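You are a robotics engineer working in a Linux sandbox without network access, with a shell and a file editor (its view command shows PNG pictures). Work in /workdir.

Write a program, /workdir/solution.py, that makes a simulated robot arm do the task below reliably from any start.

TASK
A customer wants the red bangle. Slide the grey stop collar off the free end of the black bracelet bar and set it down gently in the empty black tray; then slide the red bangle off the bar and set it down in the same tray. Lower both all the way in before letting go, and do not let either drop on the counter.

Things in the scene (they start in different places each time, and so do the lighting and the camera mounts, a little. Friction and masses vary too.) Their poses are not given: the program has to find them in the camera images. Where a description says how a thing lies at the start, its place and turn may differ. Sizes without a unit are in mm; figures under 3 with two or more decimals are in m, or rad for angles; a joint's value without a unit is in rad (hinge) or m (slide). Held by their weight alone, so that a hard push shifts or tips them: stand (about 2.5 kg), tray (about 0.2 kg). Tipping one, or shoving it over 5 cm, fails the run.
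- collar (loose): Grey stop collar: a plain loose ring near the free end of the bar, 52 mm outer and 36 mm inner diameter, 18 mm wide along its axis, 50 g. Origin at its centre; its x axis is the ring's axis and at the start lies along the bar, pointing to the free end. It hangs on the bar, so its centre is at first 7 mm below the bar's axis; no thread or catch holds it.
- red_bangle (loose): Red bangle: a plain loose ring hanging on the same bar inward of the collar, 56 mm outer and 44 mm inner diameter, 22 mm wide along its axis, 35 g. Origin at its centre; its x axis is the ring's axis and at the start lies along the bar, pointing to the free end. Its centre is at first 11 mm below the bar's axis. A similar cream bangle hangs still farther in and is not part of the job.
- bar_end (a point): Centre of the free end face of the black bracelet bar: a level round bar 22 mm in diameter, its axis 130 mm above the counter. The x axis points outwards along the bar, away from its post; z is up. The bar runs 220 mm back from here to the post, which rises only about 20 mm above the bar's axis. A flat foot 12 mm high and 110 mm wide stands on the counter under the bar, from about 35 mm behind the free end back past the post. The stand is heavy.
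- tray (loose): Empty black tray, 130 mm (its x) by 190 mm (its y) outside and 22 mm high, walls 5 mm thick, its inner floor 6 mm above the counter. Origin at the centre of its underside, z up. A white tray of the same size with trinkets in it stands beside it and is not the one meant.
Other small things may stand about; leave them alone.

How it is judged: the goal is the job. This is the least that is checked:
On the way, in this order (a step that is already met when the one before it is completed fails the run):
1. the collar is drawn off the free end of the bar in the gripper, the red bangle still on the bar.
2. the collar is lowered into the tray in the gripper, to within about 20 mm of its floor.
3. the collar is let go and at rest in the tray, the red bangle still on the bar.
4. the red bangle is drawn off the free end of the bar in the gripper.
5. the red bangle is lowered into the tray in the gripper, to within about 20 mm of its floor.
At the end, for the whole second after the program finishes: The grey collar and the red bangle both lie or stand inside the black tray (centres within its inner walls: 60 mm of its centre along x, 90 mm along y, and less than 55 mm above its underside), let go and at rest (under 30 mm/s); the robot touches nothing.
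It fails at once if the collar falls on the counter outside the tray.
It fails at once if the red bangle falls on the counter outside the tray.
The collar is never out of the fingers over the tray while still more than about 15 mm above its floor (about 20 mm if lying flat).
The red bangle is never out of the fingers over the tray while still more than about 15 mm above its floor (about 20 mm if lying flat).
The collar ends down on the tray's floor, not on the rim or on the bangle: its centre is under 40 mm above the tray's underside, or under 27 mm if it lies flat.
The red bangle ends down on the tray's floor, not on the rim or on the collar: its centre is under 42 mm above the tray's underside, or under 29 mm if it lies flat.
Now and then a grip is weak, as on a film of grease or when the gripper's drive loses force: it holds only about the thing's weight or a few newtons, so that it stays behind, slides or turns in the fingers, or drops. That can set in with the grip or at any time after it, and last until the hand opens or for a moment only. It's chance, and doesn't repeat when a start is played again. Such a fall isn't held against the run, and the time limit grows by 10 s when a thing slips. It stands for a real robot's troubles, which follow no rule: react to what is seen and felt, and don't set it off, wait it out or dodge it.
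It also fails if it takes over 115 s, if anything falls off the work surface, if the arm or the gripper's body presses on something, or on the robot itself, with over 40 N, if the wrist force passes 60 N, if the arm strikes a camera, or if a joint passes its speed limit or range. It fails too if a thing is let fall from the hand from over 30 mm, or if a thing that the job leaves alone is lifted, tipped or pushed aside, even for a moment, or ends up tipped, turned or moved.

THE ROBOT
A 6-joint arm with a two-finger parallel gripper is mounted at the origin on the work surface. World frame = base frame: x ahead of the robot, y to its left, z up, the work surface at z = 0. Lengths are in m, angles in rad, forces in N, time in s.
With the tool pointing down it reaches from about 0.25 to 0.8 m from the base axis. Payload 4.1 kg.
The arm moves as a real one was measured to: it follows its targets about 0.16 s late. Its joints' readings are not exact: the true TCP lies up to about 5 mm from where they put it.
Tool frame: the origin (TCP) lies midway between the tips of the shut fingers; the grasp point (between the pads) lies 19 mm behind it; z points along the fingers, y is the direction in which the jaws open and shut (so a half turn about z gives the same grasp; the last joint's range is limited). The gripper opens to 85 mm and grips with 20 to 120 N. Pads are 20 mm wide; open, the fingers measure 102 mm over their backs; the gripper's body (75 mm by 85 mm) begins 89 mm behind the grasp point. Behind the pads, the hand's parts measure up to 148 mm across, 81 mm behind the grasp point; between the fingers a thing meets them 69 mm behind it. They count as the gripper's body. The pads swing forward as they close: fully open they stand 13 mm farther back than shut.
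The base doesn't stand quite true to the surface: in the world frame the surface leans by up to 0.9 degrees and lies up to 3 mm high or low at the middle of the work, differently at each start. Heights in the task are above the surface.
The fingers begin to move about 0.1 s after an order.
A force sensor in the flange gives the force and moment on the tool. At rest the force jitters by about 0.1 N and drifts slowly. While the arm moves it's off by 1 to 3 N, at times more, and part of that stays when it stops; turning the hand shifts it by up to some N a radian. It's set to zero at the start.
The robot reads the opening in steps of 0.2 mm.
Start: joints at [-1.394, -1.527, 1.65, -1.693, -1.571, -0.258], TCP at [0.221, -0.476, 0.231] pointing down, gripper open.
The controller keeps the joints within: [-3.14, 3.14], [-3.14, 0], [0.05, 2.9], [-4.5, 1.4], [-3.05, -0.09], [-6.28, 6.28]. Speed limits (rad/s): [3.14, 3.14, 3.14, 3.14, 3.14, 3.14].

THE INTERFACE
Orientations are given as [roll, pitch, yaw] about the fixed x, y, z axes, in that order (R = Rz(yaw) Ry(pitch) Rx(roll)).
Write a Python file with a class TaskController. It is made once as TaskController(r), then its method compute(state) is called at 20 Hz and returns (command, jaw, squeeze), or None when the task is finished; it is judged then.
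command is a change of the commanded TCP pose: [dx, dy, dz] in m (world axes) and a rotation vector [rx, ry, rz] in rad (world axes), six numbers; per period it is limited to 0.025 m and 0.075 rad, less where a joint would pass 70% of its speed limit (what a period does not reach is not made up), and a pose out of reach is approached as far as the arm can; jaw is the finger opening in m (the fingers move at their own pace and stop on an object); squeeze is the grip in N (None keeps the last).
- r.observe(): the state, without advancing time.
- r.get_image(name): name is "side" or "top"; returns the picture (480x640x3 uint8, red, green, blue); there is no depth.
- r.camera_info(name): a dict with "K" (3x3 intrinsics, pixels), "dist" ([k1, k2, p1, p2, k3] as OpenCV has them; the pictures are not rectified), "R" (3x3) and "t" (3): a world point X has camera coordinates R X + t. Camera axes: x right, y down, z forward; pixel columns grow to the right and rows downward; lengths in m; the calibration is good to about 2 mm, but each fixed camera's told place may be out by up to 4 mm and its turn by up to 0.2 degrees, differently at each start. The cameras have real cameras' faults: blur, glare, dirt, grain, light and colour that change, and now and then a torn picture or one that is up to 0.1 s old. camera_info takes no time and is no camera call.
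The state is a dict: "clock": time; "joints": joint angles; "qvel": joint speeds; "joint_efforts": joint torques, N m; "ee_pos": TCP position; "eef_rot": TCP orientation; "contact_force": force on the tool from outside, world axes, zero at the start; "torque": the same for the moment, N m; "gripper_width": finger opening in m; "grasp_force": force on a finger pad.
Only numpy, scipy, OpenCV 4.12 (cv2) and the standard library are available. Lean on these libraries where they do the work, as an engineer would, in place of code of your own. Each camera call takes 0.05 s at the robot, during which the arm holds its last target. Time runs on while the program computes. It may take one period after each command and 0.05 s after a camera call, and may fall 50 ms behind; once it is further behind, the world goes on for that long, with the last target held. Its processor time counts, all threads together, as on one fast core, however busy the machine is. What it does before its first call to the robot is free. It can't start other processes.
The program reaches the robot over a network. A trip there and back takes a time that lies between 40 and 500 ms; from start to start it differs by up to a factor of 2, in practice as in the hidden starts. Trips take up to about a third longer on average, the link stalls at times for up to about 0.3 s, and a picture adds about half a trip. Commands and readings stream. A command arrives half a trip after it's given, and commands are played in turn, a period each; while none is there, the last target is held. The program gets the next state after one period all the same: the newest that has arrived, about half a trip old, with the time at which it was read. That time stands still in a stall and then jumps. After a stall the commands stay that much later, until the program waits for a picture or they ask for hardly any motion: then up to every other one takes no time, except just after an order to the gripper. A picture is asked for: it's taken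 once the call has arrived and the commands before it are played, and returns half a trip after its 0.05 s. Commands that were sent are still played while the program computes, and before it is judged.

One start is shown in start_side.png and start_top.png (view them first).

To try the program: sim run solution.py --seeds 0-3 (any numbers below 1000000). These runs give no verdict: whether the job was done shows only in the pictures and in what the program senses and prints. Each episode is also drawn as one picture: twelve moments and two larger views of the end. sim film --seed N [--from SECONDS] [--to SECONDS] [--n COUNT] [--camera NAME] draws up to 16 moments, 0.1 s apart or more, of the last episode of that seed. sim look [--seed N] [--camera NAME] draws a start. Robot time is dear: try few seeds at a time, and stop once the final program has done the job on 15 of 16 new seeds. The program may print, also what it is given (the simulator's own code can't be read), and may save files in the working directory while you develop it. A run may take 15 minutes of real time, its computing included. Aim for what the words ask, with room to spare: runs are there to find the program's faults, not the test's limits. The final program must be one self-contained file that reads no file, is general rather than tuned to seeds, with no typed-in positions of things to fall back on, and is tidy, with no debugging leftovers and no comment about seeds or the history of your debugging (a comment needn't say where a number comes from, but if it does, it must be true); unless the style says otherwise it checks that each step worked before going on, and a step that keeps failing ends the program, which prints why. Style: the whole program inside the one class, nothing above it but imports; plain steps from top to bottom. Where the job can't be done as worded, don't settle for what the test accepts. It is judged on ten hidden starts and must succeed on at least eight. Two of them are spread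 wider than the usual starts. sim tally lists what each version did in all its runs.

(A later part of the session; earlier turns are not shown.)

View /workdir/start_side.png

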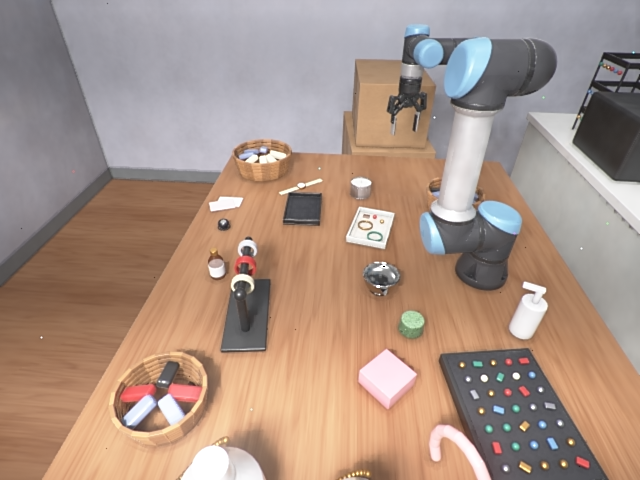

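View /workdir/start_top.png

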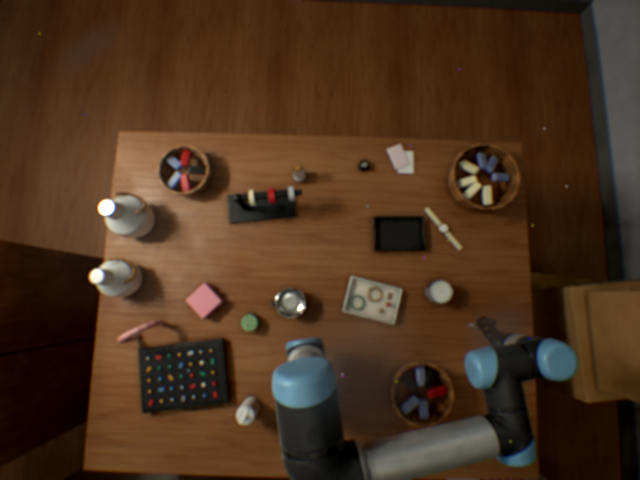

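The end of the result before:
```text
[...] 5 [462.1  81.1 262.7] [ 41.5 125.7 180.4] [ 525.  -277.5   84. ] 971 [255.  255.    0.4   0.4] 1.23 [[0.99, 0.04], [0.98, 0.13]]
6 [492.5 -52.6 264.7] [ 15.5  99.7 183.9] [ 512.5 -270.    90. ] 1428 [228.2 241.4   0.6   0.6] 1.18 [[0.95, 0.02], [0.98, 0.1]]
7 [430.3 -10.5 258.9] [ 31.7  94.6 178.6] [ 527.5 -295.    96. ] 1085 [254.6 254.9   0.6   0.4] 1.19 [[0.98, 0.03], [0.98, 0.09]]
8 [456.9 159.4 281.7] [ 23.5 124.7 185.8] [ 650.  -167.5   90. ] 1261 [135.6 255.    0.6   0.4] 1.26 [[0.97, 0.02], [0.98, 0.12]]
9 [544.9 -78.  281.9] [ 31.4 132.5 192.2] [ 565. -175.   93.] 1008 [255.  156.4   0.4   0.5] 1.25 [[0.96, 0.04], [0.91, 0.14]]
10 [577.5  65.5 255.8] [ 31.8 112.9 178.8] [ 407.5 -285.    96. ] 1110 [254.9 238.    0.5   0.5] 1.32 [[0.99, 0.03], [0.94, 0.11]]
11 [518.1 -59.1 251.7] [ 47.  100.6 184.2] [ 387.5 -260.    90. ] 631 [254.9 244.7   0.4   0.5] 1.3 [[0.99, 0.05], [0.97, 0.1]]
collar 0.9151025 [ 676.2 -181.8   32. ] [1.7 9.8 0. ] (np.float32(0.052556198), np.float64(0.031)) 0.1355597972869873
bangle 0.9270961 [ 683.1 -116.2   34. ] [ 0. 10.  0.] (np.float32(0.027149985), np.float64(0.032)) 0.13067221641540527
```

```bash
cd /workdir; cat > t6.py <<'E'
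from t5 import *
d=pickle.load(open(f'data/s0.pkl','rb')); c=T(R(d['info'],d['img']))
o=c.best_rectangle
def br(dark,size,al):
    r=o(dark,size,al);print(r);cv2.imwrite('pics/z.png',cv2.resize(np.hstack([dark*255,al*255]).astype('u1'),None,fx=2,fy=2));return r
c.best_rectangle=br;c.survey()
E
python3 t6.py
```

View /workdir/pics/z.png

```text
(0.6619364023208618, array([0.5, 0.1, 1.9]))
(0.5588012337684631, array([ 0.7, -0.2,  0. ]))
```

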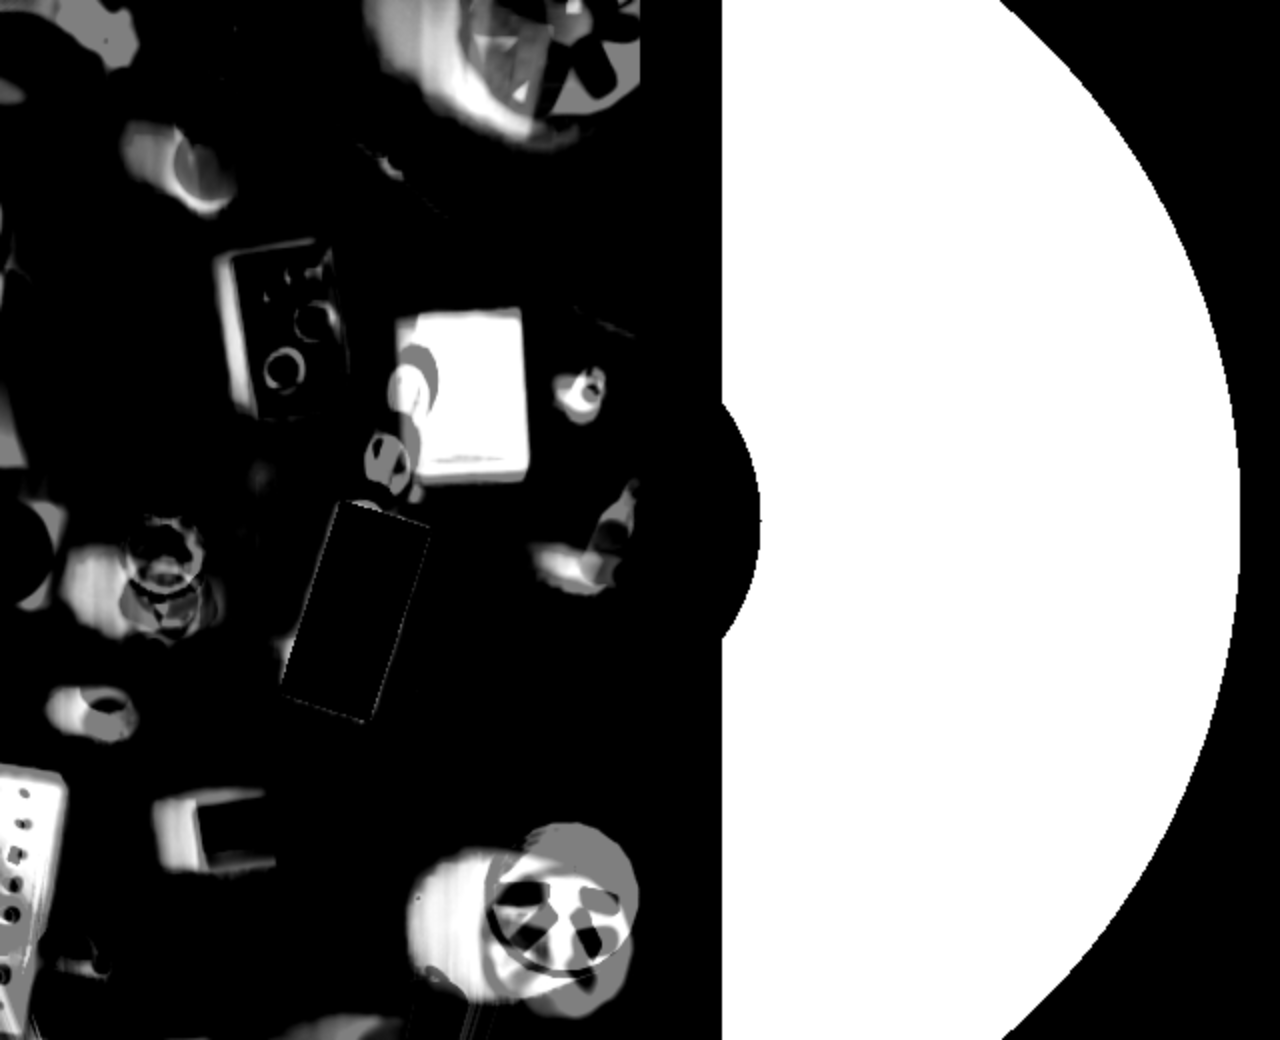

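```bash
cd /workdir; python3 - <<'E'
s=open('solution.py').read()
s=s.replace('''        views = [self.plan_view(cam, pictures[cam][..., 0], 0.012) for cam in self.CAMERAS]
        dark = np.mean([np.clip((0.85 - view / self.counter_colour(view)) / 0.3, 0, 1)
                        for view in views], axis=0)
        radius''','''        radius''')
s=s.replace('''        foot_score, foot = self.best_rectangle(dark, self.FOOT_SIZE, in_reach & near_red)
        off_foot = self.outside(self.plan_xy, foot, self.FOOT_SIZE) > 0.005
        tray_score, self.tray = self.best_rectangle(dark * off_foot, self.TRAY_SIZE, in_reach)
''','''        black = self.black_footprints(pictures, self.FOOT_HEIGHT)
        foot_score, foot = self.best_rectangle(black, self.FOOT_SIZE, in_reach & near_red)
        black = self.black_footprints(pictures, self.TRAY_HEIGHT)
        black *= self.outside(self.plan_xy, foot, self.FOOT_SIZE) > 0.005
        tray_score, self.tray = self.best_rectangle(black, self.TRAY_SIZE, in_reach)
''')
s=s.replace('''    def best_rectangle(self, dark, size, allowed):
''','''    def black_footprints(self, pictures, height):
        """A plan view (0 to 1) of black things of a height. Shadows keep the wood's hue."""
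        footprints = []
        for cam in self.CAMERAS:
            views = np.array([self.plan_view(cam, pictures[cam], z) for z in (0, height)])
            wood = self.counter_colour(views[0])
            light = views[..., 0] / wood[..., 0]
            warmth = (views[..., 0] - views[..., 2]) / (light * np.ptp(wood, axis=2) + 5)
            black = np.clip((0.85 - light) / 0.3, 0, 1) * np.clip((0.95 - warmth) / 0.4, 0.2, 1)
            footprints.append(black.min(axis=0))
        return np.mean(footprints, axis=0)

    def best_rectangle(self, black, size, allowed):
''').replace("cv2.filter2D(dark,","cv2.filter2D(black,").replace("(distance < 0.015)","(distance < 0.02)")
s=s.replace('''    TRAY_SIZE, TRAY_FLOOR, TRAY_WALL = np.array([0.190, 0.130]), 0.006, 0.005
''','''    TRAY_SIZE, TRAY_HEIGHT, TRAY_FLOOR, TRAY_WALL = np.array([0.190, 0.130]), 0.022, 0.006, 0.005
''').replace("np.r_[point, 0.019, 0.002]","np.r_[point, self.TRAY_HEIGHT - 0.002, 0.002]")
open('solution.py','w').write(s)
E
cat > t6.py <<'E'
from t5 import *
D=[]
for i in range(12):
  d=pickle.load(open(f'data/s{i}.pkl','rb')); c=T(R(d['info'],d['img']))
  o=c.best_rectangle; S=[]
  def br(dark,size,al):
    r=o(dark,size,al);S.append(r[0]);return r
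  c.best_rectangle=br;c.survey()
  im=np.dstack([c.black_footprints(c.reference,.022)*255]*3)
  im[abs(c.outside(c.plan_xy,c.tray,c.TRAY_SIZE))<.0013]=(0,0,255)
  for p in ((c.clutter-c.PLAN_CORNER)/c.PLAN_CELL).round().astype(int): im[p[1],p[0]]=(0,255,0)
  D.append(im.astype('u1'));print(i,np.array(S)*100,c.stand*(1e3,1e3,57.3),np.array(list(c.hanging.values()))*1e3,c.tray*(1e3,1e3,57.3))
cv2.imwrite('pics/z.png',np.vstack([np.hstack(D[i:i+6]) for i in(0,6)]))
E
python3 t6.py
```

View /workdir/pics/z.png

```text
0 [78.9 84.2] [596.7 -40.8 289. ] [ 29.6 101.9 174.9] [ 687.5 -155.    90. ]
1 [63.4 92.4] [589.5 -35.  250.2] [ 21.  106.  171.9] [ 422.5 -190.    90. ]
2 [76.  84.1] [543.4 -15.  253.9] [ 25.3 113.3 176.3] [ 672.5 -132.5   90. ]
3 [72.1 85.8] [435.2  56.1 273.4] [ 44.3 104.2 183.3] [ 492.5 -130.    90. ]
4 [71.9 88.8] [461.7  60.9 253.4] [ 29.8  97.2 181.1] [ 570. -195.   90.]
5 [64.5 84.2] [462.2  80.  262.7] [ 42.8 126.6 181.3] [ 520. -280.   84.]
6 [80.  81.4] [492.4 -53.2 264.7] [ 16.3 100.4 184.5] [ 512.5 -255.    90. ]
7 [75.3 86.5] [430.2 -10.6 258.9] [ 31.9  94.7 178.8] [ 525. -295.   96.]
8 [71.2 89.1] [456.9 159.1 281.7] [ 23.8 124.9 186. ] [ 650.  -182.5   90. ]
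9 [73.6 66. ] [545.2 -77.9 282. ] [ 31.3 132.5 191.9] [ 562.5 -167.5   93. ]
10 [65.8 88.9] [577.6  65.3 255.9] [ 32.1 113.4 179.1] [ 407.5 -282.5   96. ]
11 [65.6 80.5] [517.9 -58.5 251.6] [ 46.8  99.8 183.8] [ 387.5 -252.5   90. ]
```

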